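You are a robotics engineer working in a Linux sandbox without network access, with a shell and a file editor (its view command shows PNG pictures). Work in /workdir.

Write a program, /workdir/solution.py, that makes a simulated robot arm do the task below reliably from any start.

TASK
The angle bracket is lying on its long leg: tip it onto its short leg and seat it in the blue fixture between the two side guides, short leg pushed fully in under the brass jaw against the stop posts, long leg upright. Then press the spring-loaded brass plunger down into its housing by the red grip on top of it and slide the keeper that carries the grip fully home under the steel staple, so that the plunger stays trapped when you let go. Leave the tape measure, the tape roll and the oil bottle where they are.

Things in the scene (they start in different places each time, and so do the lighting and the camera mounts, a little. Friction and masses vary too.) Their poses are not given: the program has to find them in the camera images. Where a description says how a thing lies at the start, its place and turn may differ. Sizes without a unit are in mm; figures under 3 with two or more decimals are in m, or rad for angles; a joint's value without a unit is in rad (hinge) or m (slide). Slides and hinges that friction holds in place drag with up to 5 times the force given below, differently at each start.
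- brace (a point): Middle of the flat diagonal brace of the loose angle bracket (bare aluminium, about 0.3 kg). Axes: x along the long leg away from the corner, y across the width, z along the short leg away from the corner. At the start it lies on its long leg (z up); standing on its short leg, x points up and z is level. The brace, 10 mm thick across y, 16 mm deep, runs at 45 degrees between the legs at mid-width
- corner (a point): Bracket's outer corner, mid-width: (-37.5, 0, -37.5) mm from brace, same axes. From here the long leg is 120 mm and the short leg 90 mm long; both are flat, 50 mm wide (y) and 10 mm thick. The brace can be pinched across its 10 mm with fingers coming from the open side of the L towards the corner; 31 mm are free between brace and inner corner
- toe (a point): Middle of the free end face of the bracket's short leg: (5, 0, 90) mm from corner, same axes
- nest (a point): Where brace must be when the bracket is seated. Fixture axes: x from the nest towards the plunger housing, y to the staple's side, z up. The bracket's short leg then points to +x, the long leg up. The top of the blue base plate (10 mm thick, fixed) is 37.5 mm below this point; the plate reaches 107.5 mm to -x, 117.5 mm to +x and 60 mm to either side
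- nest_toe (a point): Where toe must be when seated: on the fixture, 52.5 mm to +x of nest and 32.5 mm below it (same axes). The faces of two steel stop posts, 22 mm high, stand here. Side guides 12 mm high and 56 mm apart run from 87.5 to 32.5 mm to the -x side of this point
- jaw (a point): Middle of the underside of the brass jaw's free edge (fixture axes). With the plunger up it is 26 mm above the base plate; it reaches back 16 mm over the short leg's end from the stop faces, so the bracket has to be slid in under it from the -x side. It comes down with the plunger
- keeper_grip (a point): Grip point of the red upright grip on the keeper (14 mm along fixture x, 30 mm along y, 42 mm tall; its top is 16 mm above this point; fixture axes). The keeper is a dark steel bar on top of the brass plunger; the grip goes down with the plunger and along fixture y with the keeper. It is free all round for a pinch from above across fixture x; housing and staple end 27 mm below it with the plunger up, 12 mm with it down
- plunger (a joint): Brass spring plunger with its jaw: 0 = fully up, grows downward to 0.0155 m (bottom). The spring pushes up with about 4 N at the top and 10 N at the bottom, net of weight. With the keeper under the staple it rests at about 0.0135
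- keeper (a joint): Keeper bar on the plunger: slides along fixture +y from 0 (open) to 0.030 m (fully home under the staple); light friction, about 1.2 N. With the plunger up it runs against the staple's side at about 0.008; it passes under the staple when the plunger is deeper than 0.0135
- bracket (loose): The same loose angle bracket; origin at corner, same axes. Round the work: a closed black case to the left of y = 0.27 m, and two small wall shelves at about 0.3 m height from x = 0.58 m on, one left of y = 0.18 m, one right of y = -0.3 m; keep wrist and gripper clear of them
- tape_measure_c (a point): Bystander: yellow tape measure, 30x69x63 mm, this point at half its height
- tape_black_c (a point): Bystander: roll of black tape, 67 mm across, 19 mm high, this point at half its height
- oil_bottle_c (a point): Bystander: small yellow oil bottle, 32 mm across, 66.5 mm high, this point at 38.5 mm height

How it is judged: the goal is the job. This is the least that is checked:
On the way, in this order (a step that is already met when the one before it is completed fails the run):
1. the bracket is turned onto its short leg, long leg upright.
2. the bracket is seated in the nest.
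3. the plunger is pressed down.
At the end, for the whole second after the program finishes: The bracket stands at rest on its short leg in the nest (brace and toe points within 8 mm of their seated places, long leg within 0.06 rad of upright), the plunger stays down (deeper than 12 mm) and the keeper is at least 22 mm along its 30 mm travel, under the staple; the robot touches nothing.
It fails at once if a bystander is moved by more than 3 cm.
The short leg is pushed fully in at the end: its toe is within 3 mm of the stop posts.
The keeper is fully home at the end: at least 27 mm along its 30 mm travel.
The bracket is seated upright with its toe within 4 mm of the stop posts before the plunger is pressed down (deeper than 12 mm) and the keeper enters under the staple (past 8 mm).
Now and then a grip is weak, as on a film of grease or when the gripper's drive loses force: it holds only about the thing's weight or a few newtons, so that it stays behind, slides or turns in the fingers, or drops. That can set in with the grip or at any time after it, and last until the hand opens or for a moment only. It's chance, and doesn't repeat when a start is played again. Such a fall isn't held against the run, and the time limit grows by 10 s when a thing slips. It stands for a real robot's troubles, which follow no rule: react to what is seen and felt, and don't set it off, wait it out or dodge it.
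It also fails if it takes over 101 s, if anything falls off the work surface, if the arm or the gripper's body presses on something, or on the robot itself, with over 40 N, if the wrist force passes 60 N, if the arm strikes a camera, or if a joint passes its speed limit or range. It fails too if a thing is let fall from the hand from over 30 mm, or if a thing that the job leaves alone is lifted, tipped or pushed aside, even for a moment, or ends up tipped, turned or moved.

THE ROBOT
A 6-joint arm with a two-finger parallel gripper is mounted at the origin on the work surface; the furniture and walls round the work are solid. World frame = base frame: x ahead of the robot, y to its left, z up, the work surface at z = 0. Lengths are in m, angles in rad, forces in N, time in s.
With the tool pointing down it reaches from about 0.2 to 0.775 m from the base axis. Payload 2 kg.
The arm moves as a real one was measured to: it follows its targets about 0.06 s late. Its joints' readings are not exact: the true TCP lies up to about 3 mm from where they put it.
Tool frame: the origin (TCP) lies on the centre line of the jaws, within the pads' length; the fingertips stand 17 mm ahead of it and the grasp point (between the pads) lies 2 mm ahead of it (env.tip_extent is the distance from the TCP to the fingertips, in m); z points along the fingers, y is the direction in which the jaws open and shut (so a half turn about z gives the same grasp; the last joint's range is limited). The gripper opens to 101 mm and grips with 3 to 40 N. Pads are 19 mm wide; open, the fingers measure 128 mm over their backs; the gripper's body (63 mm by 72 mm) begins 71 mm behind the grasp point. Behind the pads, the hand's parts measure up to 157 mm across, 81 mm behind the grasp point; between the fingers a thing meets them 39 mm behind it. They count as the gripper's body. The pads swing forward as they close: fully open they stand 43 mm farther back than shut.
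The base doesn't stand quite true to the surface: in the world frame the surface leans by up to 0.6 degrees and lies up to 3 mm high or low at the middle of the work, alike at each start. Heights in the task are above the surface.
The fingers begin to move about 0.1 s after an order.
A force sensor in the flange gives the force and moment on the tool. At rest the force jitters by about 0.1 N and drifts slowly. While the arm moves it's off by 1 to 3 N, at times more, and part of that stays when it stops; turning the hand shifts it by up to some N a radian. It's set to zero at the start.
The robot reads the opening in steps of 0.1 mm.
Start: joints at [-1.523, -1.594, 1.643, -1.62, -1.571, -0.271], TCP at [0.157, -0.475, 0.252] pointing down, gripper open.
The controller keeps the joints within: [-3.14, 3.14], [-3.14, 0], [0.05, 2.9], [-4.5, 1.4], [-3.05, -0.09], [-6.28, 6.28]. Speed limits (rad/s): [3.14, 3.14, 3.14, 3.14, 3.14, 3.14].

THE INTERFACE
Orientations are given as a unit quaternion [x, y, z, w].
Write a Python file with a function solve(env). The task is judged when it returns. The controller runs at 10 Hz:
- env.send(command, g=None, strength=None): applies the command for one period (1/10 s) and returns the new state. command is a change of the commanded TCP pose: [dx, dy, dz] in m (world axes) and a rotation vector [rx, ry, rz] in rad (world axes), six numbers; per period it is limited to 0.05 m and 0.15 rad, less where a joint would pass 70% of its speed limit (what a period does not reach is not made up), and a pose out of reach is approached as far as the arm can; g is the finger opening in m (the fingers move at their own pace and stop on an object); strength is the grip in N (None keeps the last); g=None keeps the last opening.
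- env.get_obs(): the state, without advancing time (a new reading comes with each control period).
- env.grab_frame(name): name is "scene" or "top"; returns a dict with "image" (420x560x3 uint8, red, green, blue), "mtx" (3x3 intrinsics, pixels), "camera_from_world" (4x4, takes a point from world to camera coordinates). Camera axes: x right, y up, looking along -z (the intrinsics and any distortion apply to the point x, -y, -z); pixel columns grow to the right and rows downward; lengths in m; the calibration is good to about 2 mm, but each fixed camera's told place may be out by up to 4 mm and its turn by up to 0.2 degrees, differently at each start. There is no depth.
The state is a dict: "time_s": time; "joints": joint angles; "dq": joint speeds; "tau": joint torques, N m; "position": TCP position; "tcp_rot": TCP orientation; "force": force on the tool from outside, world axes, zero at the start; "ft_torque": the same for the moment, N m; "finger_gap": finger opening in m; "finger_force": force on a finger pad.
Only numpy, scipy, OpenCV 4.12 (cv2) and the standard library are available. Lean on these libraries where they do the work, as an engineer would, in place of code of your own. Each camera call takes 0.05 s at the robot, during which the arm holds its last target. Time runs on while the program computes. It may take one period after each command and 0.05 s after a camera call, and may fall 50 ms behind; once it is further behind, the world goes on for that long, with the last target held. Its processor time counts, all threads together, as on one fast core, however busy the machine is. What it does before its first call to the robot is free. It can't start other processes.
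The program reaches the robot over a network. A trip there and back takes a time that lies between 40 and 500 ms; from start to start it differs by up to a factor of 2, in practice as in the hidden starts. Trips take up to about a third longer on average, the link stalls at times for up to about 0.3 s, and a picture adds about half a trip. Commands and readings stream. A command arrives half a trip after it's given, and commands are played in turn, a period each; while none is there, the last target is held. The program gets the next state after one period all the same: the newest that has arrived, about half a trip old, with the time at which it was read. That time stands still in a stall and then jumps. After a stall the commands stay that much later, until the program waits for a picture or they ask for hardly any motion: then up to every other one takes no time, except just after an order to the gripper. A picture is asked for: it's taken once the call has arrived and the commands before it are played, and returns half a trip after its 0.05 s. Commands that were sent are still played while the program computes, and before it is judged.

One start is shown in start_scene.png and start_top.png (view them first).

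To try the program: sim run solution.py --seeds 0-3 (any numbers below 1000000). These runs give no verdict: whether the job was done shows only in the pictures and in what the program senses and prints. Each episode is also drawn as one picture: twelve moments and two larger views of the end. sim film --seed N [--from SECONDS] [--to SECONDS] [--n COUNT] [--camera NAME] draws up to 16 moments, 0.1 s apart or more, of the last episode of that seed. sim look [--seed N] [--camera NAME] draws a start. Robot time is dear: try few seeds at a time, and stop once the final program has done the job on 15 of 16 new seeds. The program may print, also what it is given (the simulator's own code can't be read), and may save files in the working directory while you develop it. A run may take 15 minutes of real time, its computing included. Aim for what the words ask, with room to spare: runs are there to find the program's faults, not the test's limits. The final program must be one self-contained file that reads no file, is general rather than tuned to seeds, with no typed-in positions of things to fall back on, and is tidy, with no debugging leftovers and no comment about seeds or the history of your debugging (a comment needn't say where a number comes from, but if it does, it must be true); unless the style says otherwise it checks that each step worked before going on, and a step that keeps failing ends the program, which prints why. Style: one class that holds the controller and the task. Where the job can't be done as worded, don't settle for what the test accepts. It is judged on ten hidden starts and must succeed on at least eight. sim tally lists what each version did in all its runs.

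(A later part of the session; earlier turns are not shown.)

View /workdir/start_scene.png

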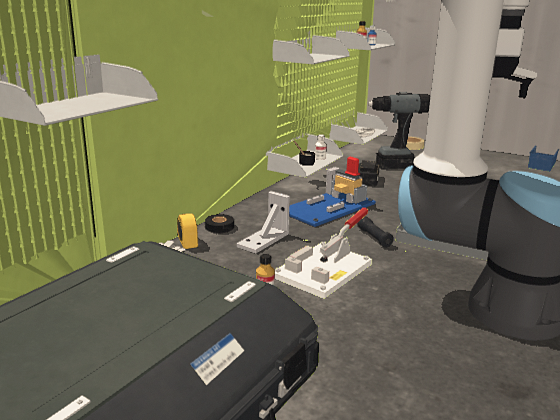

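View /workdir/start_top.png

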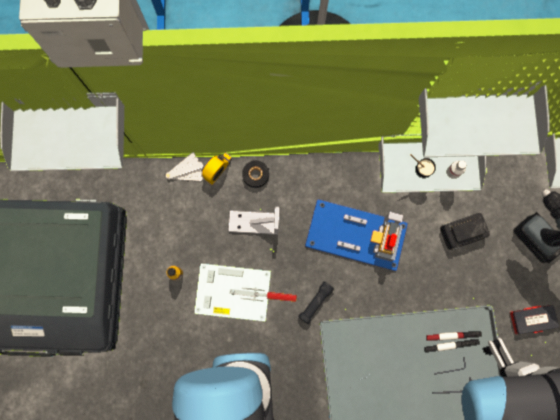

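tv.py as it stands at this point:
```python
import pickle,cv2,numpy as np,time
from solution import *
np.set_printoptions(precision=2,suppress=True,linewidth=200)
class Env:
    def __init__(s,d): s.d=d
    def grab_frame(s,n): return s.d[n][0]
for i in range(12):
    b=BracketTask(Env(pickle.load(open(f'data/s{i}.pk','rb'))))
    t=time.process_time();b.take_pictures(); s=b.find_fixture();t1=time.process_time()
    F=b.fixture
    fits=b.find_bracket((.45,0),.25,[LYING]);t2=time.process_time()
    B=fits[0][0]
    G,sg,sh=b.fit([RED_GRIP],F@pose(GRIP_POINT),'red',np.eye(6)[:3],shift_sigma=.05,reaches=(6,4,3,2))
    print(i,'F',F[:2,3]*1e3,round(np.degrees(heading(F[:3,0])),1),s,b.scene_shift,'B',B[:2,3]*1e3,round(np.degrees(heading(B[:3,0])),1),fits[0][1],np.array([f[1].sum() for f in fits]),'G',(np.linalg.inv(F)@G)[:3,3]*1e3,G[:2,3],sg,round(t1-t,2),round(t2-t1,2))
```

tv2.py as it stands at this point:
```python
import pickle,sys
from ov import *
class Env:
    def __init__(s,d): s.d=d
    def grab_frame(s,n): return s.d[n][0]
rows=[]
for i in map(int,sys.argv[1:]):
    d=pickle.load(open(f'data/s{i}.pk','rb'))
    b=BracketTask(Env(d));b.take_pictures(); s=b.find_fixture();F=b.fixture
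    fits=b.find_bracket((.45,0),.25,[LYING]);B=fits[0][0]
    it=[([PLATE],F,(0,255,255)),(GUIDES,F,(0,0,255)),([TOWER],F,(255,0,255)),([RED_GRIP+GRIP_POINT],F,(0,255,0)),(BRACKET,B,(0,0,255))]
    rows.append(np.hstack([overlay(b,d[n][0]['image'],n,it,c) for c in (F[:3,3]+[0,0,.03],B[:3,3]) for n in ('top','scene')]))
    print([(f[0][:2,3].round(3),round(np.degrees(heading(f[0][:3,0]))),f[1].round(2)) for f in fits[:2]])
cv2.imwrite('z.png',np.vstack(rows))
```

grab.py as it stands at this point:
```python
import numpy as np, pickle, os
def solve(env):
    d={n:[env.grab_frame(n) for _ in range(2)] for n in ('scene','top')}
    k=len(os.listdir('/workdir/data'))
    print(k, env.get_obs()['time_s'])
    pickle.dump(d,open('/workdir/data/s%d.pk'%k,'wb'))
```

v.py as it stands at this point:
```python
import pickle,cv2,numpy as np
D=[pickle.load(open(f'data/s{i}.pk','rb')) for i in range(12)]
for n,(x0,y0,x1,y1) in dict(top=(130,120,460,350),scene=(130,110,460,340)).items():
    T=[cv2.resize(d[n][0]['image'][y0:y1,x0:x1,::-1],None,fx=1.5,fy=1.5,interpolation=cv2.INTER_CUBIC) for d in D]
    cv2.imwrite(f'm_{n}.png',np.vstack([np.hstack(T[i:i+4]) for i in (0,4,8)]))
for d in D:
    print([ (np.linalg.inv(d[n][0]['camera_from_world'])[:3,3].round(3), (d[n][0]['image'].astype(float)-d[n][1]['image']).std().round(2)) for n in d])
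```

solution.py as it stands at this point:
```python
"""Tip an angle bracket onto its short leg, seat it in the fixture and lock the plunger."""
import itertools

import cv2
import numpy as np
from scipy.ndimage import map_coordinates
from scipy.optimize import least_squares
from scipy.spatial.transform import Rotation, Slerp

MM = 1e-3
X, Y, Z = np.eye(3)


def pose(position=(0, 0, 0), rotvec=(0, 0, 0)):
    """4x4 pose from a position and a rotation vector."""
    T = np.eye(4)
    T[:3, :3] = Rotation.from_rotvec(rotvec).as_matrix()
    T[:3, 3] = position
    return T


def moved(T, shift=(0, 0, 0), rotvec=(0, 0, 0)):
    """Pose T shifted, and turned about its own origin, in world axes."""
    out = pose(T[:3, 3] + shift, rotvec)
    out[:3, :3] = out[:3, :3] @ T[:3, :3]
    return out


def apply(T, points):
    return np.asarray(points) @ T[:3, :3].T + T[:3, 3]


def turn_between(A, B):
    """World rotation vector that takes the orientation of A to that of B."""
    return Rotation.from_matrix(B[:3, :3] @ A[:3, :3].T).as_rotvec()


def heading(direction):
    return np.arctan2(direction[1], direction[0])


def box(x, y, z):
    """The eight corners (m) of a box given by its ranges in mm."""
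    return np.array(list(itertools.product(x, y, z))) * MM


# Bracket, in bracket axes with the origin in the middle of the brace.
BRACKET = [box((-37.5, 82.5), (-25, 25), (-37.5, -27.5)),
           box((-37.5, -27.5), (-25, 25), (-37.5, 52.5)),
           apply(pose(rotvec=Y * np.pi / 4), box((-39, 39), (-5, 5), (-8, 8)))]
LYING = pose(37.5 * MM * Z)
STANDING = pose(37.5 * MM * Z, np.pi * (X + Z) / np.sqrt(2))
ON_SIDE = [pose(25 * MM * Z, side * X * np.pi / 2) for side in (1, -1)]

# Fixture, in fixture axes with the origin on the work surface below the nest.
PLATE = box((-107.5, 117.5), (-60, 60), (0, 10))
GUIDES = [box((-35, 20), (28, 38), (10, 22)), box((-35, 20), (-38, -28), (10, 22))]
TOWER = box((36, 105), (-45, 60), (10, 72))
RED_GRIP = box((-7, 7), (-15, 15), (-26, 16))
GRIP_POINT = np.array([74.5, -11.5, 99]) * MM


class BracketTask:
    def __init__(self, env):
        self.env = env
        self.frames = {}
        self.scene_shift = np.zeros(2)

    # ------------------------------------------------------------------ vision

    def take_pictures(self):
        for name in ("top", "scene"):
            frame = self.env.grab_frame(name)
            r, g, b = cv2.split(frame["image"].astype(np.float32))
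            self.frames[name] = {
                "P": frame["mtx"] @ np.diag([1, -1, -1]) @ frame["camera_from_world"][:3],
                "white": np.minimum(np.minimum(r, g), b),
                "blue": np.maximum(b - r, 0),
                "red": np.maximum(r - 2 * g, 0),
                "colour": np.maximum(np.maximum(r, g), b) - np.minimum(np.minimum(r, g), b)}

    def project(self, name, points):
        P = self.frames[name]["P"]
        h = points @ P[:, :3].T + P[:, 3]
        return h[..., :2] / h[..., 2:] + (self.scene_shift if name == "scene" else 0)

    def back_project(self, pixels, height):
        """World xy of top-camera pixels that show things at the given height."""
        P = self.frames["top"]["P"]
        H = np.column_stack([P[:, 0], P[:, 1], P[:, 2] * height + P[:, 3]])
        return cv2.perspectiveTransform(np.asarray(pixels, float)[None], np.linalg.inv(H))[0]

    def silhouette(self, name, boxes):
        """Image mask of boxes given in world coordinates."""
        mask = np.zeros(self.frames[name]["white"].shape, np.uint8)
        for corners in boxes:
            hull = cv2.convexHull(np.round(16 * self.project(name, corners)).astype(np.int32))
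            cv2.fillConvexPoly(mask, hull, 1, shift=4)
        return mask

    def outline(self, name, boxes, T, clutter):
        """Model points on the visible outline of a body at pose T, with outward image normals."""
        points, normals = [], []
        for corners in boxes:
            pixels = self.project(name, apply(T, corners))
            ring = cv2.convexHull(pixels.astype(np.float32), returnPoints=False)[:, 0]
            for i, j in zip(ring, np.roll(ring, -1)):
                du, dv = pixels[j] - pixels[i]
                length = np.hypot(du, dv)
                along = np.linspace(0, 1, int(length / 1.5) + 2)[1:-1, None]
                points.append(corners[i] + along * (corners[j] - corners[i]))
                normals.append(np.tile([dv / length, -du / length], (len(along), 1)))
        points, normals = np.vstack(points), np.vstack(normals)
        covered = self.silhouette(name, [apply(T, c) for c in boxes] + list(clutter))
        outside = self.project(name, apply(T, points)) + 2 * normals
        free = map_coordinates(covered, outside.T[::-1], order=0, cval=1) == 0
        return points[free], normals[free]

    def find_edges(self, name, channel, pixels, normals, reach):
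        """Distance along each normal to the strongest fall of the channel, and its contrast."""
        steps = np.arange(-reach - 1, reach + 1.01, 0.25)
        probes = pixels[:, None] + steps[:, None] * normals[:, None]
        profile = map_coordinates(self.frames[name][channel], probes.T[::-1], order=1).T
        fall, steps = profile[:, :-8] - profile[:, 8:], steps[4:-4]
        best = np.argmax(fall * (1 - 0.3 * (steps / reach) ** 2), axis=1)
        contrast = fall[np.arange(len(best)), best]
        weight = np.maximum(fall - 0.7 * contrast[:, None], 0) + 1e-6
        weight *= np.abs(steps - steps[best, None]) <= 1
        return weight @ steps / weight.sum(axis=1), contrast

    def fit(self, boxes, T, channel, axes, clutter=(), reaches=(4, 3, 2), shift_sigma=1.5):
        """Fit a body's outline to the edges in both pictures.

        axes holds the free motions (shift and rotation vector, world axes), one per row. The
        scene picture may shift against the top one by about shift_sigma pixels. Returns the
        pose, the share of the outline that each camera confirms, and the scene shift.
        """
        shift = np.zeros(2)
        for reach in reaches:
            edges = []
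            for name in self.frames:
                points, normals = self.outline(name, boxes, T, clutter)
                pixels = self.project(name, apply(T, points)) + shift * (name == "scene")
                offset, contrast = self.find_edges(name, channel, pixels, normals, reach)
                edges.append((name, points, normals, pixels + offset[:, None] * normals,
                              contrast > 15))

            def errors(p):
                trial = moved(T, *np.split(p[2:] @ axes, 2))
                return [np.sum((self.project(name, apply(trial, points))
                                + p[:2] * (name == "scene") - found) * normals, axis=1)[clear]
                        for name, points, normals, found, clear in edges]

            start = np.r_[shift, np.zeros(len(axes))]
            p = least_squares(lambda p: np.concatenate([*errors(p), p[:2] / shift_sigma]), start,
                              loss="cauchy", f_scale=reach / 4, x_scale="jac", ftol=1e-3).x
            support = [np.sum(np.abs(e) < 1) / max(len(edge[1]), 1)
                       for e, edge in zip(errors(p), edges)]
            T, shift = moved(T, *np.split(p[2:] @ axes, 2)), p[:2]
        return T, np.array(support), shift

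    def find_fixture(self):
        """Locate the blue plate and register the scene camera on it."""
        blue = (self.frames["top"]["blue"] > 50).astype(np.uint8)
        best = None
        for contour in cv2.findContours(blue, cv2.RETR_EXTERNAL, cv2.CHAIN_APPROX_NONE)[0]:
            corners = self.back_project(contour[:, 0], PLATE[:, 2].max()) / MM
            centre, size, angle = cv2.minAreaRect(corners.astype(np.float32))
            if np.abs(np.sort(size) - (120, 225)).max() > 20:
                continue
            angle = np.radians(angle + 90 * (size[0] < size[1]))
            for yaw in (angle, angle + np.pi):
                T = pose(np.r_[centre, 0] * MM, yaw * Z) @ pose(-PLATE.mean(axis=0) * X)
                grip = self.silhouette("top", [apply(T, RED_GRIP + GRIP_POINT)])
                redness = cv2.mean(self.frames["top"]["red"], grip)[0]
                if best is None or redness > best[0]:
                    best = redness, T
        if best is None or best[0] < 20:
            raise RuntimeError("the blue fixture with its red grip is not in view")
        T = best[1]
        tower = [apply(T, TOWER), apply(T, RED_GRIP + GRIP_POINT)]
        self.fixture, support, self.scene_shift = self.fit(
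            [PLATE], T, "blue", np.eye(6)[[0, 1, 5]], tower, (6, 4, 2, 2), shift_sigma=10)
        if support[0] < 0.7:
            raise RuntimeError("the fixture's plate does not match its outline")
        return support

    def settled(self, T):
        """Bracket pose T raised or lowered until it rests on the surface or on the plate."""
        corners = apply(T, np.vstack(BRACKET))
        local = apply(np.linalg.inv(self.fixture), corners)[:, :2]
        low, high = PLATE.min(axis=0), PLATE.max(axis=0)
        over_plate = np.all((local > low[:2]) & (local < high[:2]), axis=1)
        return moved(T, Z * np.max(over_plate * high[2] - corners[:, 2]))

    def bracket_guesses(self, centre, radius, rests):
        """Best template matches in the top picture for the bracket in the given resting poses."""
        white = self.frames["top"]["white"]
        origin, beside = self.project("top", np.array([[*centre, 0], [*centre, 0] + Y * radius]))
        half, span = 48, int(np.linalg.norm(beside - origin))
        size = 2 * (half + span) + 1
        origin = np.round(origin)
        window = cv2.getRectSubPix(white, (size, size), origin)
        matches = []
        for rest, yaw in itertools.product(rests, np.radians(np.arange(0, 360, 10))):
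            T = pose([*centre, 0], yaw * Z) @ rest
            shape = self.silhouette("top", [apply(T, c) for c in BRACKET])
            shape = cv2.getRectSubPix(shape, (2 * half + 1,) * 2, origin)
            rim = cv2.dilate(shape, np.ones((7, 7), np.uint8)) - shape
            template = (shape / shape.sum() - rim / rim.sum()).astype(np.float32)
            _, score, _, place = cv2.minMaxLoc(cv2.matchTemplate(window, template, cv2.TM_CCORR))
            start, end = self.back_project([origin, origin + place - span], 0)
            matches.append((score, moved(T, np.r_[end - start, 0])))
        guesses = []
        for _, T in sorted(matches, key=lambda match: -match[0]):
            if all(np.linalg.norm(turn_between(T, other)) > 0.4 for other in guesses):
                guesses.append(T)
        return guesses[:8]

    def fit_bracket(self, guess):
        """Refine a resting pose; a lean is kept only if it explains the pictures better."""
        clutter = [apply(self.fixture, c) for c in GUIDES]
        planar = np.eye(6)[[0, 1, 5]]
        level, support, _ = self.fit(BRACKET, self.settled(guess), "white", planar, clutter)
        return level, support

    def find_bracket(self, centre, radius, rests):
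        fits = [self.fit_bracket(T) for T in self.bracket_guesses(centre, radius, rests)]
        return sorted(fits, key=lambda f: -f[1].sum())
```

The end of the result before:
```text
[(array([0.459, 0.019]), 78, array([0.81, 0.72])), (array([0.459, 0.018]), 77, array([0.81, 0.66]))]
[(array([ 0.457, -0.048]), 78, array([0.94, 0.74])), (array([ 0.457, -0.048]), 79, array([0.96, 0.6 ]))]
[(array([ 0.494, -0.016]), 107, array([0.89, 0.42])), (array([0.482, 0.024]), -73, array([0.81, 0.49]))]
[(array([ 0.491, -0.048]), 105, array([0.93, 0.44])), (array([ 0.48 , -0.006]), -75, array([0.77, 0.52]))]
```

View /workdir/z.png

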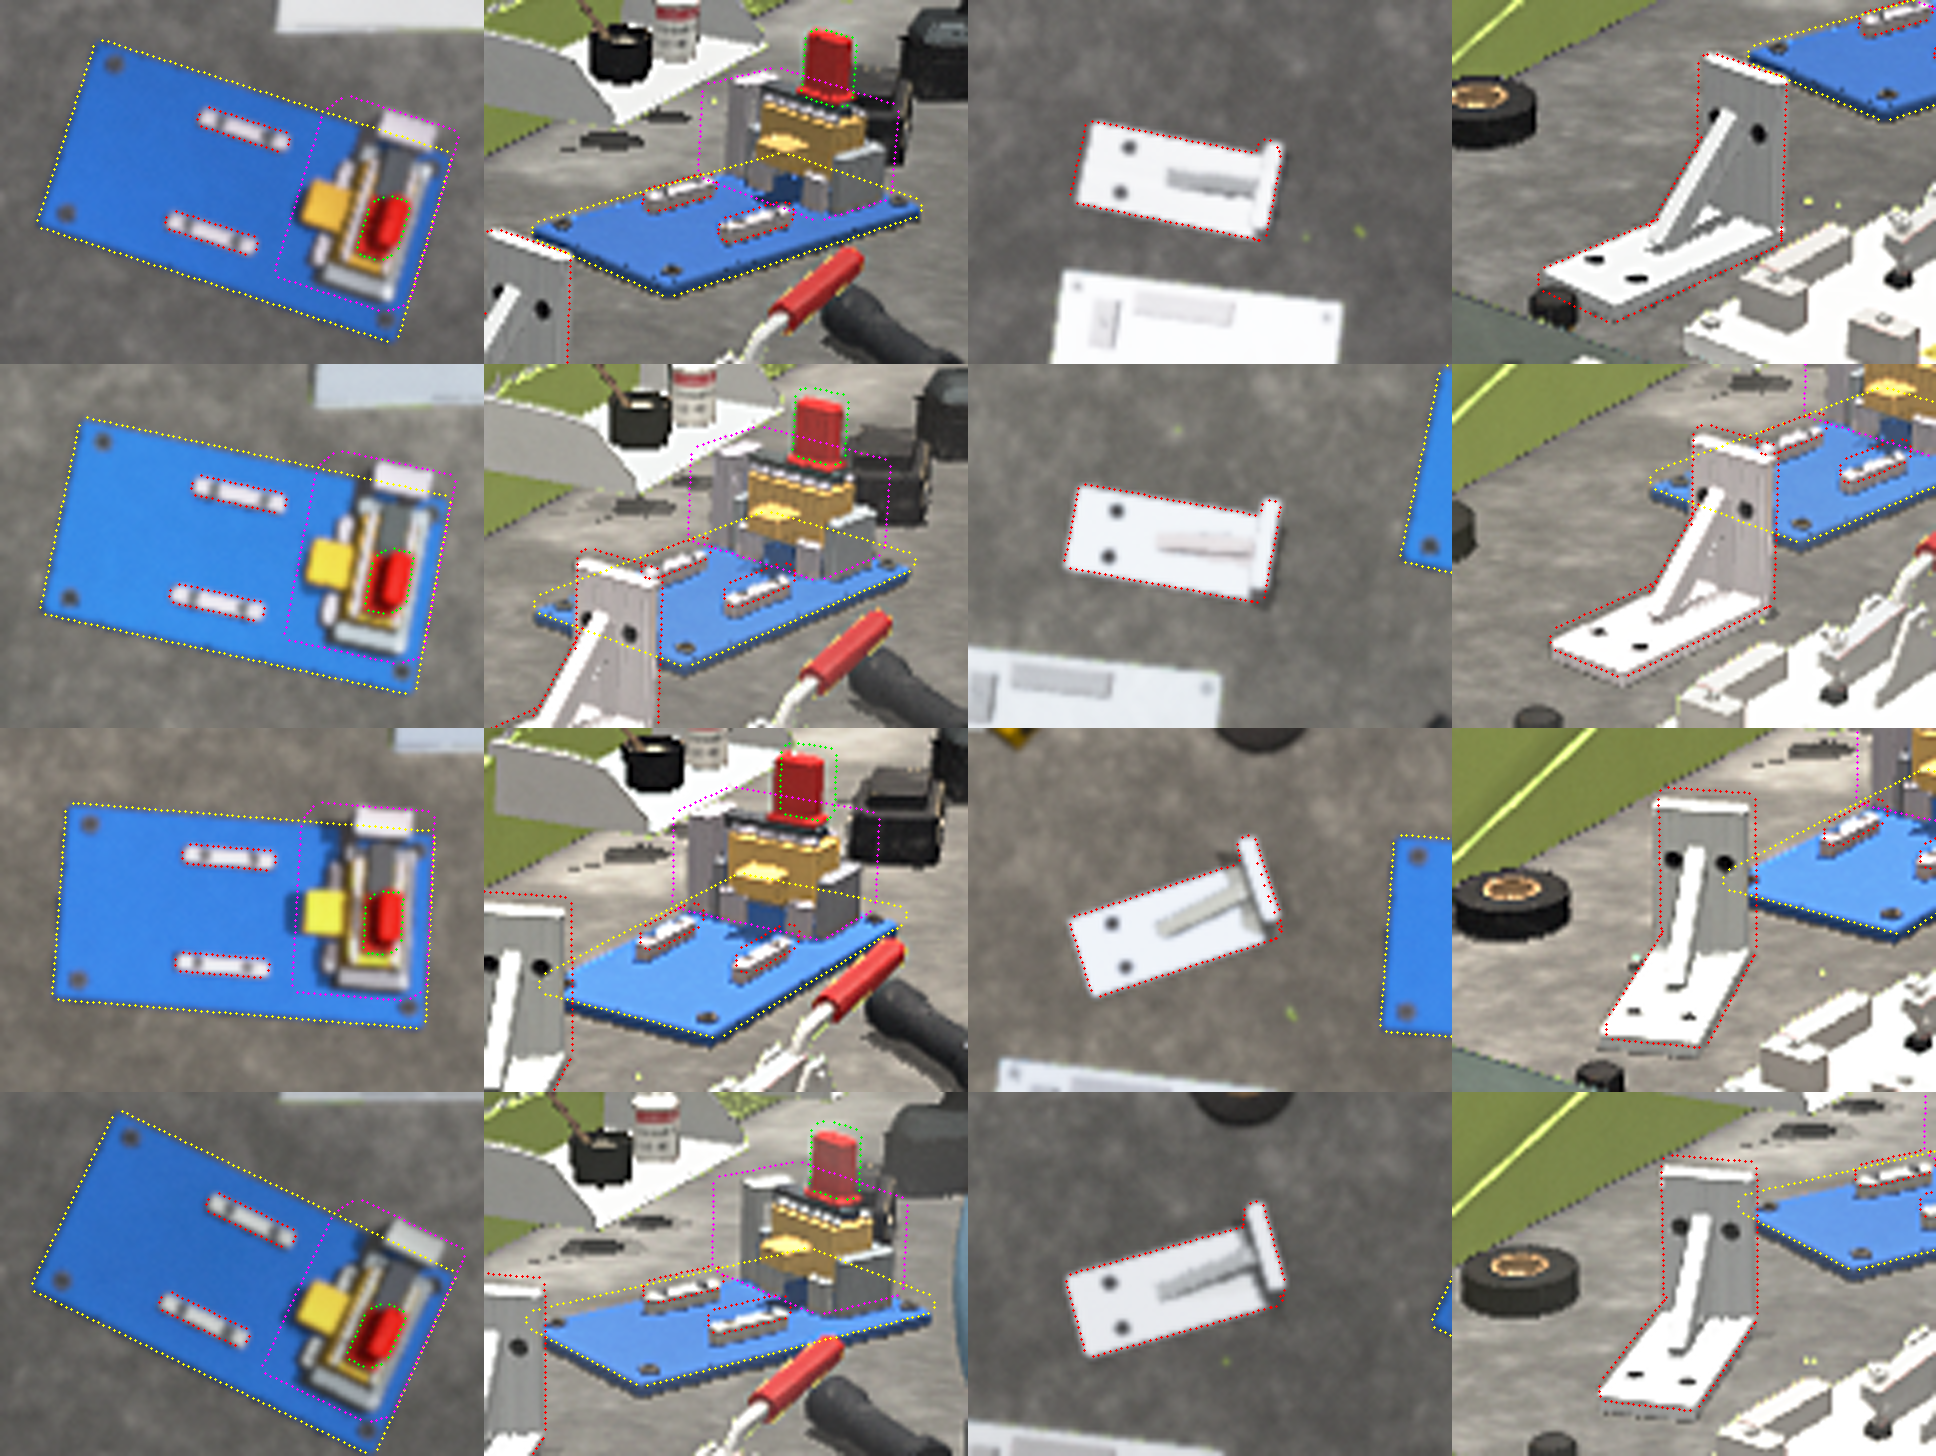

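```bash
cd /workdir; python3 - <<'E'
s=open('solution.py').read()
s=s.replace('''"blue": np.maximum(b - r, 0),''','''"blue": 255 * np.maximum(b - r, 0) / (b + r + 40),''')
s=s.replace('''"red": np.maximum(r - 2 * g, 0),''','''"red": 255 * np.maximum(r - 1.5 * g, 0) / (r + 40),''')
s=s.replace('''["blue"] > 50''','''["blue"] > 60''')
s=s.replace('''        return points[free], normals[free]''','''        if name == "scene":  # lower edges lie in shade and fade into the surface
            free &= normals[:, 1] < 0.5
        return points[free], normals[free]''')
open('solution.py','w').write(s)
E
python3 tv.py;python3 tv2.py 3 4 5 7
```

View /workdir/z.png

```text
0 F [ 458.26 -289.34] -119.0 [1.   0.51] [2.88 1.95] B [500.66  35.39] 107.3 [0.98 0.75] [1.73 1.17 0.99 0.82 0.66 0.65 0.39 0.36] G [ 74.18 -11.23 102.39] [ 0.41 -0.35] [0.94 0.67] 0.03 0.16
1 F [ 462.75 -292.86] -97.6 [1.   0.59] [-2.37  1.8 ] B [469.31 -37.62] 80.9 [0.96 0.97] [1.93 0.89 0.88 0.7  0.5  0.44 0.43 0.34] G [ 74.11 -13.31 102.18] [ 0.44 -0.36] [0.9  0.66] 0.02 0.16
2 F [ 447.35 -298.44] -123.8 [1.   0.55] [-1.23  3.92] B [537.48 -29.53] 81.0 [0.95 0.83] [1.78 1.47 0.94 0.93 0.63 0.49 0.47 0.31] G [ 74.48 -18.65 104.74] [ 0.39 -0.35] [0.46 0.63] 0.02 0.16
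3 F [ 476.49 -308.02] -109.2 [1.   0.57] [-1.59 -0.11] B [458.95  18.83] 77.8 [0.81 0.82] [1.64 1.61 0.96 0.92 0.81 0.48 0.44 0.42] G [ 73.62 -10.59 102.42] [ 0.44 -0.37] [0.93 0.64] 0.02 0.15
4 F [ 478.36 -280.21] -104.1 [1.   0.29] [-2.97 -0.33] B [456.92 -48.37] 78.8 [0.96 0.98] [1.94 1.82 1.01 0.78 0.77 0.55 0.49 0.42] G [ 73.38 -12.96 102.78] [ 0.45 -0.35] [0.94 0.68] 0.02 0.16
5 F [ 471.03 -230.7 ] -95.6 [1.   0.78] [-3.2  -0.15] B [493.76 -16.09] 106.8 [0.89 0.55] [1.44 1.17 0.95 0.84 0.75 0.6  0.54 0.41] G [ 74.07 -10.3  102.1 ] [ 0.45 -0.3 ] [0.93 0.68] 0.02 0.16
6 F [ 490.39 -307.07] -112.8 [1.   0.56] [-1.42 -0.11] B [540.1    8.75] 80.8 [0.78 0.97] [1.75 0.98 0.96 0.65 0.53 0.52 0.42 0.29] G [ 74.01 -10.28 102.18] [ 0.45 -0.37] [0.93 0.67] 0.03 0.16
7 F [ 467.03 -301.32] -117.0 [1.   0.54] [1.27 2.04] B [491.   -48.09] 104.7 [0.93 0.48] [1.41 1.03 0.81 0.67 0.64 0.48 0.46 0.44] G [ 74.39 -12.4  102.53] [ 0.42 -0.36] [0.94 0.63] 0.02 0.17
8 F [ 460.53 -299.89] -103.9 [1.   0.62] [-2.12 -0.61] B [473.91  22.58] 95.6 [0.95 0.74] [1.69 1.64 1.01 1.   0.68 0.5  0.45 0.4 ] G [ 73.83 -13.11 102.82] [ 0.43 -0.37] [0.93 0.68] 0.02 0.16
9 F [ 453.54 -230.26] -95.8 [1.   0.88] [2.28 1.94] B [551.94  36.4 ] 106.6 [0.95 0.65] [1.6  1.03 0.95 0.7  0.62 0.56 0.46 0.43] G [ 74.   -12.78 102.55] [ 0.43 -0.3 ] [0.96 0.61] 0.02 0.16
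10 F [ 478.99 -266.88] -110.4 [1.   0.39] [6.03 3.98] B [468.94 -32.65] 90.4 [1.   0.19] [1.19 1.01 0.9  0.74 0.52 0.48 0.45 0.4 ] G [ 73.61 -11.88 107.49] [ 0.44 -0.33] [0.96 0.1 ] 0.03 0.16
11 F [ 423.87 -311.93] -100.5 [1.   0.81] [-3.34  1.03] B [484.1   10.07] 90.8 [1.   0.79] [1.79 0.93 0.92 0.83 0.65 0.55 0.47 0.35] G [ 73.4  -14.36 105.55] [ 0.4  -0.38] [0.81 0.59] 0.02 0.16
[(array([0.459, 0.019]), 78, array([0.81, 0.82])), (array([0.459, 0.019]), 78, array([0.82, 0.79]))]
[(array([ 0.457, -0.048]), 79, array([0.96, 0.98])), (array([ 0.456, -0.048]), 77, array([0.93, 0.89]))]
[(array([ 0.494, -0.016]), 107, array([0.89, 0.55])), (array([0.482, 0.024]), -73, array([0.81, 0.36]))]
[(array([ 0.491, -0.048]), 105, array([0.93, 0.48])), (array([ 0.48 , -0.006]), -75, array([0.79, 0.24]))]
```

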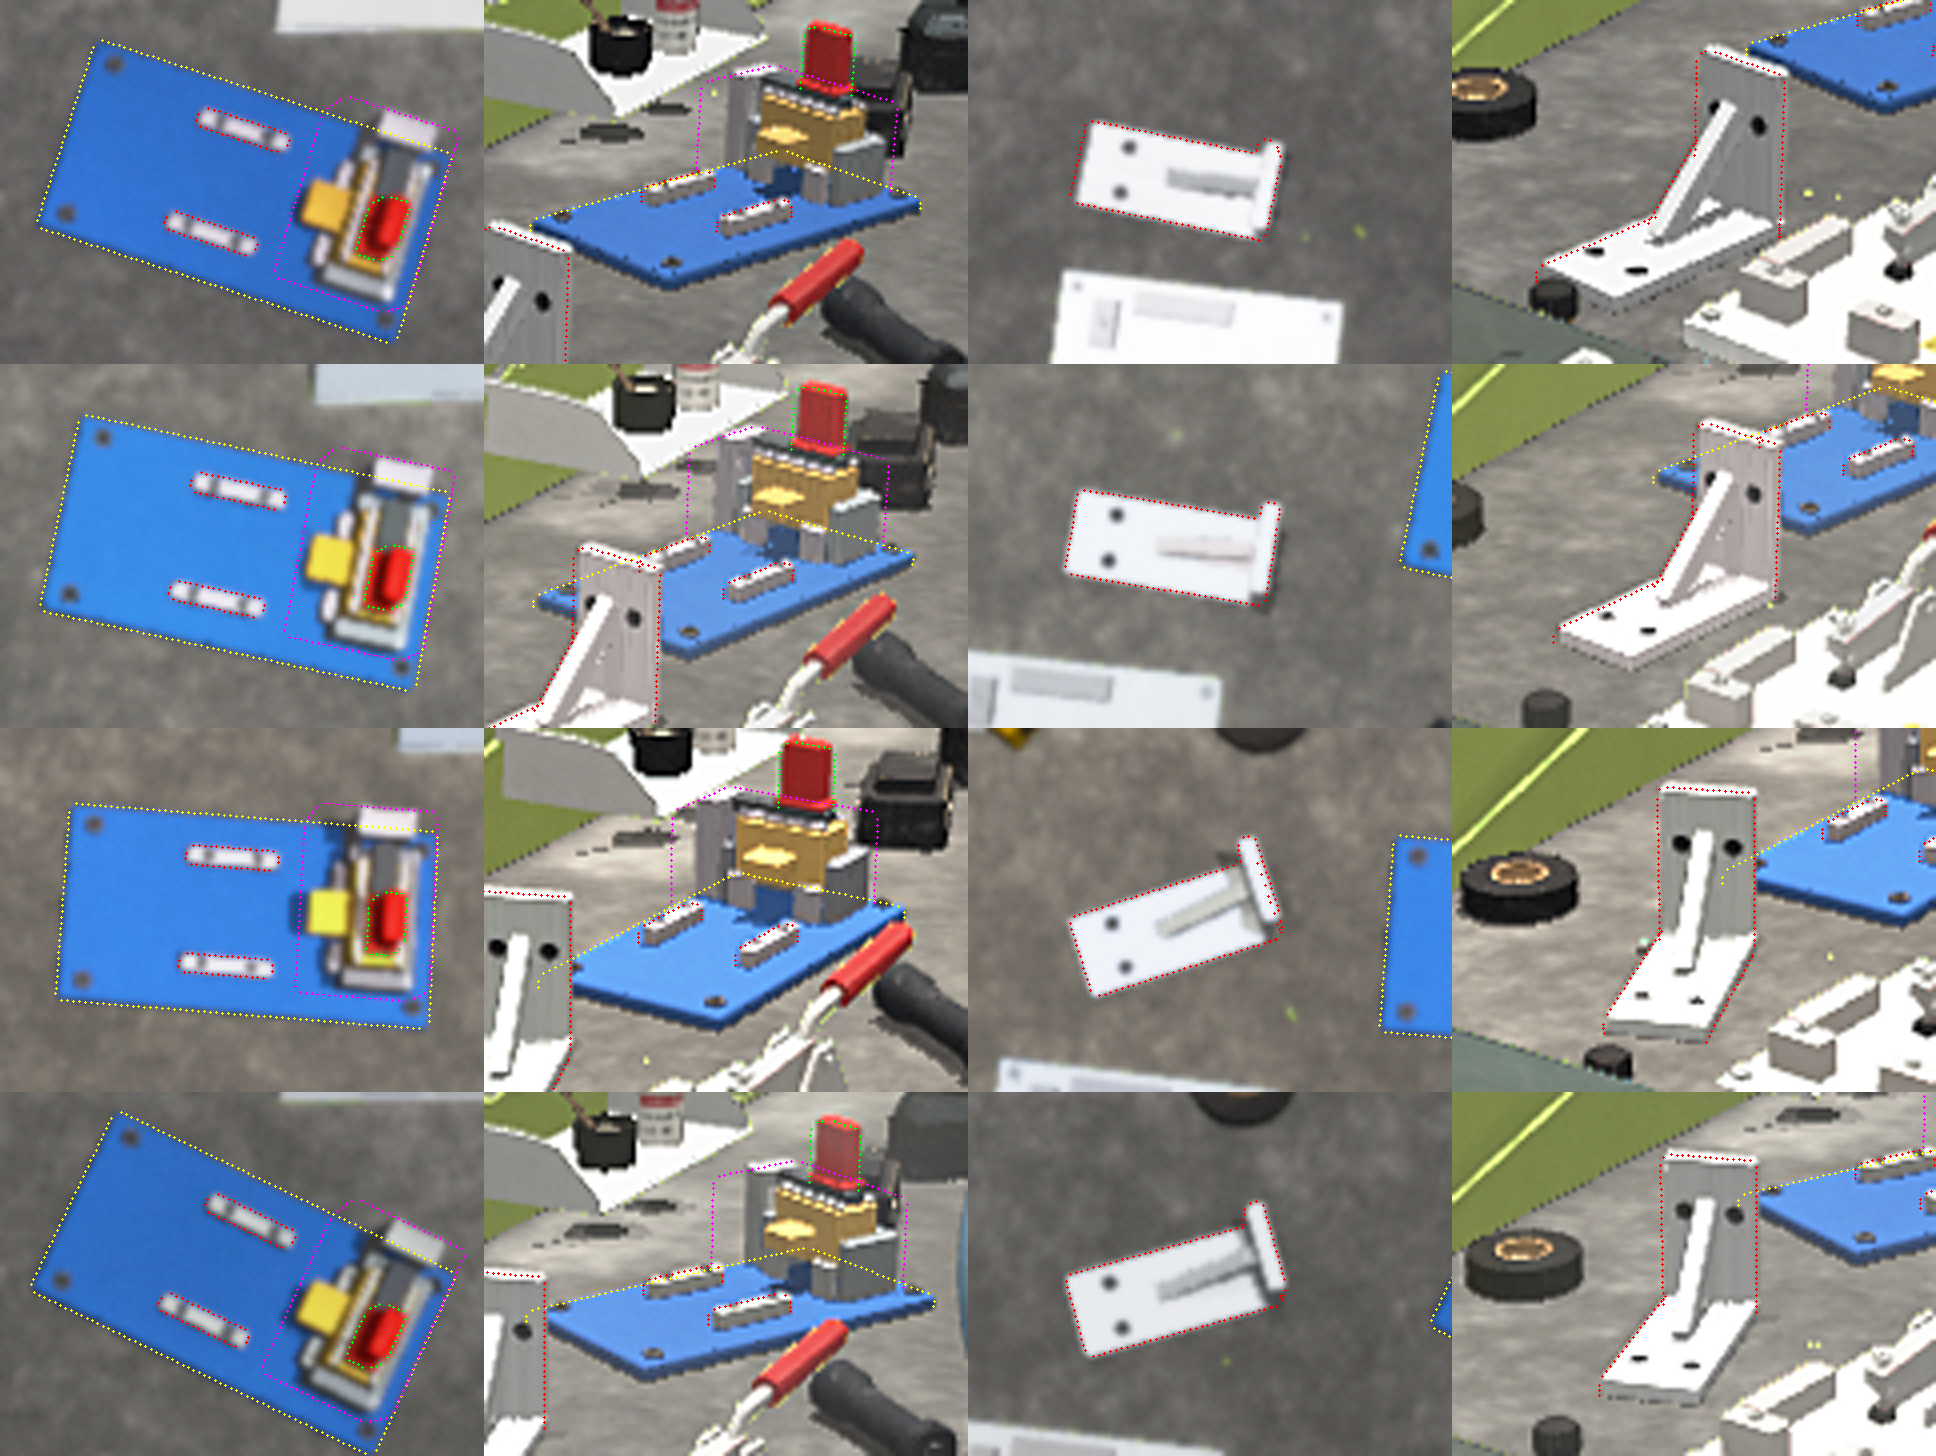

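```bash
cd /workdir; python3 - <<'E'
s=open('solution.py').read()
head=s[:s.index('# Bracket, in bracket axes')]
vis=s[s.index('    # ------------------------------------------------------------------ vision'):s.index('    def fit_bracket')]
vis=vis.replace('''        tower = [apply(T, TOWER), apply(T, RED_GRIP + GRIP_POINT)]
        self.fixture, support, self.scene_shift = self.fit(
            [PLATE], T, "blue", np.eye(6)[[0, 1, 5]], tower, (6, 4, 2, 2), shift_sigma=10)
        if support[0] < 0.7:
            raise RuntimeError("the fixture's plate does not match its outline")
        return support
''','''        self.fixture, support, _ = self.fit([PLATE], T, "blue", PLANAR, [apply(T, TOWER)],
                                            cameras=["top"])
        if support[0] < 0.7:
            raise Failure("the fixture's plate does not match its outline")
        self.scene_shift = self.fit([RED_GRIP + GRIP_POINT], self.fixture, "red", PLANAR[:0],
                                    reaches=(8, 6, 3, 2), shift_sigma=20, cameras=["scene"])[2]
''').replace('RuntimeError','Failure').replace("Locate the blue plate and register the scene camera on it.","Locate the blue plate from above and register the scene camera on the red grip.")
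vis=vis.replace('''reaches=(4, 3, 2), shift_sigma=1.5):''','''reaches=(4, 3, 2), shift_sigma=1.5,
            cameras=CAMERAS):''').replace("for name in self.frames:","for name in cameras:").replace('for name in ("top", "scene"):','for name in CAMERAS:')
consts='''# Bracket, in bracket axes with the origin in the middle of the brace.
BRACKET = [box((-37.5, 82.5), (-25, 25), (-37.5, -27.5)),
           box((-37.5, -27.5), (-25, 25), (-37.5, 52.5)),
           apply(pose(rotvec=Y * np.pi / 4), box((-39, 39), (-5, 5), (-8, 8)))]
BRACE_WIDTH = 10 * MM
# Resting poses on the surface; upright is lying turned by a quarter about y, short leg to -x.
LYING = pose(37.5 * MM * Z)
UPRIGHT = pose(37.5 * MM * Z, -Y * np.pi / 2)
ON_SIDE = [pose(25 * MM * Z, side * X * np.pi / 2) for side in (1, -1)]
# Where the hand comes from, as an angle from the short leg towards the long leg.
OVER_LYING, DIAGONAL, OVER_UPRIGHT = np.radians([20, 45, 72])

# Fixture, in fixture axes with the origin on the work surface below the nest.
PLATE = box((-107.5, 117.5), (-60, 60), (0, 10))
GUIDES = [box((-35, 20), (28, 38), (10, 22)), box((-35, 20), (-38, -28), (10, 22))]
TOWER = box((36, 105), (-45, 60), (10, 76))
SEATED = pose(10 * MM * Z, np.pi * Z) @ UPRIGHT
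GRIP_POINT = np.array([74, -12, 102.5]) * MM
RED_GRIP = box((-7, 7), (-15, 15), (-26, 16))
GRIP_WIDTH, PLUNGER_TRAVEL, KEEPER_TRAVEL = 14 * MM, 15.5 * MM, 30 * MM

# Furniture as (low, high) corners in the world: wall, left and right shelves, case.
FURNITURE = np.array([[(0.67, -9, 0), (9, 9, 9)], [(0.565, 0.19, 0.26), (9, 9, 9)],
                      [(0.565, -9, 0), (9, -0.31, 9)], [(0, 0.27, 0), (9, 9, 0.14)]])
# Hand and wrist as balls on the tool axis: distance behind the TCP, radius.
HAND = np.array([(0.09, 0.05), (0.14, 0.05), (0.2, 0.045), (0.26, 0.045), (0.33, 0.055)])
PARK = np.array([0.29, -0.06, 0.27])  # the arm hides neither bracket nor fixture from here
OPEN = 42 * MM

CAMERAS = ("top", "scene")
PLANAR = np.eye(6)[[0, 1, 5]]


class Failure(Exception):
    """The job cannot go on."""


class Setback(Exception):
    """A step went wrong in a way that a fresh look and another try may mend."""


class BracketTask:
    def __init__(self, env):
        self.env = env
        self.obs = env.get_obs()
        self.command = self.tool()
        self.frames = {}
        self.scene_shift = np.zeros(2)
        self.fixture = None
        self.bracket = None
        self.offset = np.zeros(3)  # from where the top camera puts things to where the arm does
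        self.aligned = False       # whether offset has been measured across the fixture
        self.held_width = None

'''
rest='''    def fit_bracket(self, guess, axes=PLANAR):
        guides = [apply(self.fixture, c) for c in GUIDES]
        T, support, _ = self.fit(BRACKET, self.settled(guess), "white", axes, guides)
        return T, support

    def find_bracket(self, centre, radius, rests, expected=None):
        """Pose of the bracket: as expected if the pictures agree, else the best match nearby."""
        fits = [] if expected is None else [self.fit_bracket(expected)]
        if not fits or fits[0][1].sum() < 1.5:
            fits += [self.fit_bracket(T) for T in self.bracket_guesses(centre, radius, rests)]
        T, support = max(fits, key=lambda fit: fit[1].sum())
        if support.sum() < 1.0:
            raise Failure("the bracket is not in view")
        return T

    def find_keeper(self):
        """Travel of the keeper and depth of the plunger, from the red grip."""
        axes = np.array([[*self.fixture[:3, 1], 0, 0, 0], [*Z, 0, 0, 0]])
        fits = [self.fit([RED_GRIP + GRIP_POINT], self.fixture @ pose(MM * np.array(start)), "red",
                         axes, shift_sigma=0.05)
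                for start in ((0, 3, 0), (0, 14, -13.5), (0, 27, -13.5))]
        T, support, _ = max(fits, key=lambda fit: fit[1].sum())
        if support[0] < 0.5:
            raise Failure("the red grip is not in view")
        _, travel, height = (np.linalg.inv(self.fixture) @ T)[:3, 3]
        return travel, -height

    def free_space(self):
        """Function that gives the distance (m) from surface points to things other than the bracket."""
        top = self.frames["top"]
        (u, v), beside = self.project("top", self.bracket[:3, 3] + [0 * Y, 0.1 * Y])
        surface = np.median(cv2.getRectSubPix(top["white"], (140, 100), (u, v)))
        things = (top["colour"] > 45) | (top["white"] > 1.55 * surface)
        own = self.silhouette("top", [apply(self.bracket, c) for c in BRACKET])
        things &= cv2.dilate(own, np.ones((7, 7), np.uint8)) == 0
        things = cv2.morphologyEx(things.astype(np.uint8), cv2.MORPH_OPEN, np.ones((3, 3), np.uint8))
        distance = cv2.distanceTransform(1 - things, cv2.DIST_L2, 5)
        distance *= 0.1 / np.linalg.norm(beside - (u, v))
        return lambda points: map_coordinates(distance, self.project("top", points).T[::-1], order=1)

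    # ------------------------------------------------------------------ motion

    def tool(self):
        return pose(self.obs["position"], Rotation.from_quat(self.obs["tcp_rot"]).as_rotvec())

    def step(self, target=None, g=None, strength=None):
        """One control period; notices when the thing in the hand is gone."""
        target = self.command if target is None else target
        change = np.r_[target[:3, 3] - self.command[:3, 3], turn_between(self.command, target)]
        self.obs, self.command = self.env.send(change, g, strength), target
        if self.held_width and abs(self.obs["finger_gap"] - self.held_width) > 3 * MM:
            self.held_width = None
            raise Setback("the grip was lost")

    def settle(self):
        """Hold still until the readings have caught up with the command."""
        for _ in range(15):
            before = self.obs
            self.step()
            lag = np.linalg.norm(self.command[:3, 3] - self.obs["position"])
            fresh = self.obs["time_s"] > before["time_s"]
            if fresh and lag < 1 * MM and np.abs(self.obs["dq"]).max() < 0.01:
                return

    def move(self, target, speed=0.25, turn_rate=0.8, g=None, pivot=np.eye(4), force_limit=18):
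        """Smooth straight move of a frame fixed to the tool; speeds are averages."""
        start, end = self.command @ pivot, target @ pivot
        shift, turn = end[:3, 3] - start[:3, 3], turn_between(start, end)
        seconds = max(np.linalg.norm(shift) / speed, np.linalg.norm(turn) / turn_rate, 0.3)
        force, back = self.obs["force"], np.linalg.inv(pivot)
        for s in (1 - np.cos(np.linspace(0, np.pi, int(10 * seconds) + 2)[1:])) / 2:
            self.step(moved(start, s * shift, s * turn) @ back, g)
            g = None
            if np.linalg.norm(self.obs["force"] - force) > force_limit:
                self.step(self.tool())
                raise Setback("the hand ran into something")

    def feel(self, direction, distance, threshold, speed, zero=None):
        """Advance until the resisting force passes the threshold; True if it did.

        The command never runs far ahead of the readings, so a stalled link adds no force.
        """
        start = self.command
        zero = self.obs["force"] if zero is None else zero
        origin, sent, waited = self.obs["position"], 0, 0
        while waited < 10:
            if (zero - self.obs["force"]) @ direction > threshold:
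                return True
            reached = (self.obs["position"] - origin) @ direction
            if reached > distance - 0.2 * MM:
                break
            ahead = max(min(sent + speed / 10, distance, reached + 0.5 * speed), sent)
            waited, sent = (0 if ahead > sent else waited + 1), ahead
            self.step(moved(start, sent * direction))
        return False

    def fingers(self, opening, strength=None):
        """Order an opening and wait until the fingers have stopped; returns the gap."""
        self.held_width = None
        self.step(g=opening, strength=strength)
        first, still = self.obs["finger_gap"], 0
        for count in range(30):
            before = self.obs
            self.step()
            gap = self.obs["finger_gap"]
            if abs(gap - opening) < 2 * MM:
                break
            if self.obs["time_s"] > before["time_s"]:
                started = abs(gap - first) > 1 * MM or count > 7
                still = still + 1 if started and abs(gap - before["finger_gap"]) < 0.2 * MM else 0
            if still >= 2:
                break
        return gap

    def withdraw(self):
        """Let go, back off along the fingers and park the arm."""
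        self.fingers(OPEN)
        self.move(self.command @ pose(-0.08 * Z), speed=0.12, force_limit=40)
        self.move(moved(self.command, Z * max(0.17 - self.command[2, 3], 0)), force_limit=40)
        self.move(self.pointing_down(PARK, self.command[:3, 1]), force_limit=40)

    def pointing_down(self, position, jaw_axis):
        T = pose(position, heading(jaw_axis) * Z) @ pose(rotvec=np.pi * (X + Y) / np.sqrt(2))
        return self.nearer_flip(T)

    def nearer_flip(self, T):
        """Of a tool pose and its half turn, the one that the hand turns less to reach."""
        return T if T[:3, 1] @ self.command[:3, 1] >= 0 else T @ pose(rotvec=np.pi * Z)

    # ---------------------------------------------------------------- planning

    @staticmethod
    def hold(angle):
        """Tool pose in bracket axes for a pinch across the brace."""
        return pose(rotvec=Y * (angle + np.pi)) @ pose(-4 * MM * Z)

    def clearance(self, tool):
        """Least distance from hand and wrist to the furniture and the plunger's tower."""
        centres = apply(tool, -HAND[:, :1] * Z)
        tower = np.vstack([TOWER, RED_GRIP + GRIP_POINT])
        solids = [(centres, low, high) for low, high in FURNITURE]
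        solids.append((apply(np.linalg.inv(self.fixture), centres), tower.min(0), tower.max(0)))
        return min(np.min(np.linalg.norm(c - np.clip(c, low, high), axis=1) - HAND[:, 1])
                   for c, low, high in solids)

    def choose_spot(self, yaw, grasps):
        """Nearest free place where the bracket, at this yaw, can be held in all the given ways."""
        room = self.free_space()
        footprint = MM * np.array(list(itertools.product((-60, -25, 10, 45, 85), (-25, 25), [0])))
        grid = 0.01 * np.array(list(itertools.product(range(-14, 15), range(-14, 15), [0])))
        here = self.bracket[:3, 3] * (1, 1, 0)
        for margin in (0.035, 0.02, 0.01):
            for shift in grid[np.argsort(np.linalg.norm(grid, axis=1))]:
                spot = pose(here + shift, yaw * Z)
                if room(apply(spot, footprint)).min() > margin and all(
                        self.clearance(spot @ rest @ self.hold(angle)) > 0.02
                        for rest, angle in grasps):
                    return spot
        raise Failure("there is no free place to put the bracket")

    # -------------------------------------------------------------------- task

    def pick(self, angle):
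        """Pinch the brace; returns the bracket's pose in tool axes."""
        bracket = moved(self.bracket, self.offset)
        grasp = self.nearer_flip(bracket @ self.hold(angle))
        ready = grasp @ pose(-0.07 * Z)
        self.move(moved(ready, Z * max(0.15 - ready[2, 3], 0)), g=OPEN)
        self.move(ready, speed=0.12)
        self.move(grasp, speed=0.07)
        self.settle()
        gap = self.fingers(0, 40)
        if abs(gap - BRACE_WIDTH) > 3 * MM:
            raise Setback(f"the fingers closed to {gap / MM:.0f} mm, not on the brace")
        self.held_width = gap
        return np.linalg.inv(grasp) @ bracket

    def carry(self, in_hand, target, **speeds):
        """Move the held bracket to a pose as the camera gives it."""
        self.move(moved(target, self.offset) @ np.linalg.inv(in_hand), pivot=in_hand, **speeds)

    def set_down(self, distance):
        """Lower the held bracket until it touches, and take the load off again."""
        self.settle()
        zero = self.obs["force"]
        if not self.feel(-Z, distance, 5, 0.012):
            raise Setback("the bracket found nothing to stand on")
        self.unload(-Z, zero, 3)

    def unload(self, direction, zero, force):
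        """Back away from a contact until no more than the given force is left."""
        self.step(moved(self.command, direction * ((self.obs["position"] - self.command[:3, 3]) @ direction)))
        self.settle()
        for _ in range(12):
            if (zero - self.obs["force"]) @ direction < force:
                return
            self.step(moved(self.command, -0.2 * MM * direction))

    def put(self, angle, rest, spot, tip=False):
        """Pick the bracket up, tip it if asked, and put it down on a spot of the surface."""
        in_hand = self.pick(angle)
        lift = Z * (25 if tip else 16) * MM
        self.move(moved(self.command, lift), speed=0.05)
        if tip:
            level = moved(self.bracket, spot[:3, 3] - self.bracket[:3, 3] * (1, 1, 0) + lift)
            self.carry(in_hand, level, speed=0.1)
        self.carry(in_hand, moved(spot @ rest, lift), speed=0.1, turn_rate=0.6)
        self.set_down(lift[2] + 15 * MM)
        return self.tool() @ in_hand

    def tip_or_stage(self):
        """Stand the lying bracket up, or first move it to where there is room for that."""
        yaw = heading(-self.fixture[:3, 0])
        grasp = self.bracket @ self.hold(DIAGONAL)
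        if min(self.clearance(grasp), self.clearance(grasp @ pose(-0.07 * Z))) > 0.01:
            own_yaw = heading(self.bracket[:3, 0])
            spot = self.choose_spot(yaw, [(pose(rotvec=(own_yaw - yaw) * Z) @ LYING, DIAGONAL),
                                          (UPRIGHT, DIAGONAL)])
            return self.put(DIAGONAL, UPRIGHT, spot, tip=True)
        spot = self.choose_spot(np.pi / 2, [(pose(0.05 * (X + Z)) @ LYING, DIAGONAL)])
        return self.put(OVER_LYING, LYING, spot)

    def seat(self):
        """Carry the upright bracket in between the guides and push it against the posts."""
        along = self.fixture[:3, 0]
        in_hand = self.pick(OVER_UPRIGHT)
        self.move(moved(self.command, 17 * MM * Z), speed=0.05)
        self.carry(in_hand, self.fixture @ pose(MM * np.array([-95, 0, 7])) @ SEATED, speed=0.1)
        self.settle()
        if self.feel(along, 14 * MM, 6, 0.012):
            raise Setback("the bracket caught on a guide")
        if self.feel(along, 66 * MM, 8, 0.04):
            raise Setback("the bracket jammed between the guides")
        self.set_down(14 * MM)
        self.step(moved(self.command, 0.5 * MM * Z))
        self.settle()
        zero = self.obs["force"]
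        if not self.feel(along, 21 * MM, 7, 0.008):
            raise Setback("the bracket did not reach the stop posts")
        self.unload(along, zero, 5)

    def lock(self):
        """Press the plunger down by the red grip and slide the keeper home."""
        along, across = self.fixture[:3, 0], self.fixture[:3, 1]
        travel, depth = self.find_keeper()
        point = apply(self.fixture, GRIP_POINT + (0, travel, 8 * MM - depth)) + self.offset
        grasp = self.pointing_down(point, along)
        self.move(moved(grasp, 0.05 * Z), g=OPEN)
        self.move(grasp, speed=0.06)
        self.settle()
        zero = self.obs["force"]
        gap = self.fingers(0, 5)
        for _ in range(6): self.step()
        gap = self.fingers(0, 40)
        self.feel(-Z, 20 * MM, 16, 0.008, zero)
        self.unload(-Z, zero, 14)
        self.feel(across, 34 * MM, 12, 0.01)
        self.unload(across, zero, 5)

    def look(self, expected=None):
        self.take_pictures()
        self.bracket = self.find_bracket(self.bracket[:2, 3], 0.15, [LYING, UPRIGHT, *ON_SIDE], expected)

    def run(self):
        self.take_pictures()
        self.find_fixture()
        self.bracket = self.find_bracket((0.45, 0), 0.25, [LYING])
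        self.move(self.pointing_down(PARK, self.command[:3, 1]), g=OPEN)
        while self.bracket[2, 0] < 0.9:
            placed = self.tip_or_stage()
            self.withdraw()
            self.look(pose(placed[:3, 3] - self.offset) @ pose(rotvec=Rotation.from_matrix(placed[:3,:3]).as_rotvec()))
            print("placed", placed[:3,3], "seen", self.bracket[:3,3], turn_between(placed, self.bracket))
        self.offset[:2] = (placed - self.bracket)[:2, 3]
        self.seat()
        print("released at", (np.linalg.inv(self.fixture) @ moved(self.tool(), -self.offset))[:3,3])
        self.withdraw()
        self.look(self.fixture @ SEATED)
        print("seated", (np.linalg.inv(self.fixture) @ self.bracket)[:3,3])
        self.lock()
        self.withdraw()
        self.take_pictures()
        print(self.find_keeper())


def solve(env):
    BracketTask(env).run()
'''
open('solution.py','w').write(head+consts+vis+rest)
E
cat > mkdev.py <<'E'
import sys
src=open('solution.py').read()
extra=open(sys.argv[1]).read() if len(sys.argv)>1 else ''
open('dev.py','w').write(src+'''

import pickle, os, traceback
np.set_printoptions(precision=4, suppress=True, linewidth=200)
LOG=dict(steps=[],pics=[],marks=[])
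def _wrap(name, show):
    f=getattr(BracketTask,name)
    def g(self,*a,**k):
        LOG['marks'].append((len(LOG['steps']),name))
        t=self.obs['time_s']
        r=f(self,*a,**k)
        if show:
            if name in('fit_bracket',): LOG.setdefault('fits',[]).append((len(LOG['pics']),r))
            elif name=='find_bracket':
                LOG.setdefault('found',[]).append((len(LOG['pics']),r))
                s=sorted([x[1][1] for x in LOG['fits'] if x[0]==len(LOG['pics'])],key=lambda s:-s.sum())
                print('  %.1f bracket'%t,r[:3,3],'up',r[2,:3],'in fixture',((np.linalg.inv(self.fixture)@r)[:3,3]*1e3).round(1),s[0].round(2),len(s),'offset',(self.offset*1e3).round(1))
            else: print('  %.1f-%.1f'%(t,self.obs['time_s']),name,r if not isinstance(r,np.ndarray) else r[:3,3])
        return r
    setattr(BracketTask,name,g)
for n in 'move feel settle fingers unload set_down withdraw pick put seat lock pinch_grip'.split():
    if hasattr(BracketTask,n): _wrap(n,False)
for n in 'fit_bracket find_bracket find_keeper choose_spot'.split(): _wrap(n,True)
class Spy:
    def __init__(s,env): s.env=env; s.tip_extent=env.tip_extent
    def get_obs(s): return s.env.get_obs()
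    def send(s,c,g=None,strength=None):
        o=s.env.send(c,g,strength); LOG['steps'].append((s.task.command[:3,3]+c[:3],g,dict(o))); return o
    def grab_frame(s,n):
        f=s.env.grab_frame(n); LOG['pics'].append((n,len(LOG['steps']),f)); return f
'''+extra+'''
def solve(env):
    spy=Spy(env); t=spy.task=BracketTask(spy)
    try: t.run()
    except Exception: print(traceback.format_exc()[-700:])
    finally:
        LOG['fixture']=t.fixture; LOG['shift']=t.scene_shift
        k=len(os.listdir('/workdir/logs')); f='/workdir/logs/%d_%d.pk'%(k,os.getpid()); print('log',f)
        pickle.dump(LOG,open(f,'wb'))
''')
E
cat > show.py <<'E'
import pickle,sys,numpy as np
np.set_printoptions(precision=1,suppress=True,linewidth=200,floatmode='fixed',sign=' ')
L=pickle.load(open(sys.argv[1],'rb'));F=L['fixture'];R=F[:3,:3];a,b=map(float,sys.argv[2:4])
for i,(c,g,o) in enumerate(L['steps']):
    if a<=o['time_s']<=b: print('%.2f'%o['time_s'],(c-F[:3,3])@R*1e3,(o['position']-F[:3,3])@R*1e3,'F',o['force']@R,'M',o['ft_torque']@R*100,'%.1f %.1f'%(o['finger_gap']*1e3,o['finger_force']),'' if g is None else g,*[n for k,n in L['marks'] if k==i])
E
cat > tv.py <<'E'
import pickle,cv2,numpy as np,time
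from solution import *
np.set_printoptions(precision=3,suppress=True,linewidth=200)
class Env:
    def __init__(s,d): s.d=d
    def grab_frame(s,n): return s.d[n][0]
    def get_obs(s): return dict(position=np.zeros(3),tcp_rot=[.81,-.586,0,0],time_s=0)
for i in range(12):
    b=BracketTask(Env(pickle.load(open(f'data/s{i}.pk','rb'))))
    b.take_pictures(); b.find_fixture()
    b.bracket=B=b.find_bracket((.45,0),.25,[LYING])
    b.put=lambda a,r,spot,tip=False:(tip,spot[:2,3])
    t=time.process_time()
    print(i,b.scene_shift,B[:2,3],round(np.degrees(heading(B[:3,0])),1),b.fit_bracket(B)[1],np.array(b.find_keeper())*1e3,b.tip_or_stage(),round(time.process_time()-t,2))
E
python3 tv.py
```

```text
0 [3.638 2.068] [0.501 0.035] 107.3 [0.982 0.752] [0.797 0.053] (True, array([0.501, 0.035])) 0.04
1 [-1.121  2.132] [ 0.469 -0.038] 80.9 [0.964 0.969] [-0.939  0.063] (False, array([ 0.469, -0.038])) 0.04
2 [1.525 3.82 ] [ 0.537 -0.03 ] 81.0 [0.946 0.842] [ 0.019 -0.241] (False, array([ 0.487, -0.03 ])) 0.04
3 [-0.913 -0.01 ] [0.459 0.019] 77.8 [0.815 0.827] [1.366 0.315] (False, array([0.479, 0.019])) 0.03
4 [-1.915 -0.173] [ 0.457 -0.048] 78.8 [0.964 0.967] [0.996 0.43 ] (False, array([ 0.457, -0.048])) 0.05
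5 [-2.517  0.003] [ 0.494 -0.016] 106.9 [0.888 0.569] [1.639 0.305] (True, array([ 0.494, -0.016])) 0.04
6 [-1.076 -0.041] [0.54  0.009] 80.8 [0.782 0.968] [1.648 0.249] (False, array([0.48 , 0.009])) 0.04
7 [2.701 2.228] [ 0.491 -0.048] 104.8 [0.931 0.478] [-0.211 -0.116] (True, array([ 0.491, -0.048])) 0.04
8 [-0.576 -0.408] [0.474 0.023] 95.2 [0.947 0.72 ] [-0.713  0.024] (True, array([0.474, 0.023])) 0.04
9 [3.751 2.039] [0.552 0.036] 106.6 [0.947 0.659] [-0.363  0.029] (True, array([0.552, 0.026])) 0.04
10 [1.102 0.7  ] [ 0.469 -0.033] 90.4 [1.   0.98] [ 0.811 -0.095] (True, array([ 0.469, -0.033])) 0.04
11 [-1.22   0.387] [0.484 0.01 ] 90.8 [1.    0.806] [-0.103  0.238] (True, array([0.484, 0.01 ])) 0.04
```

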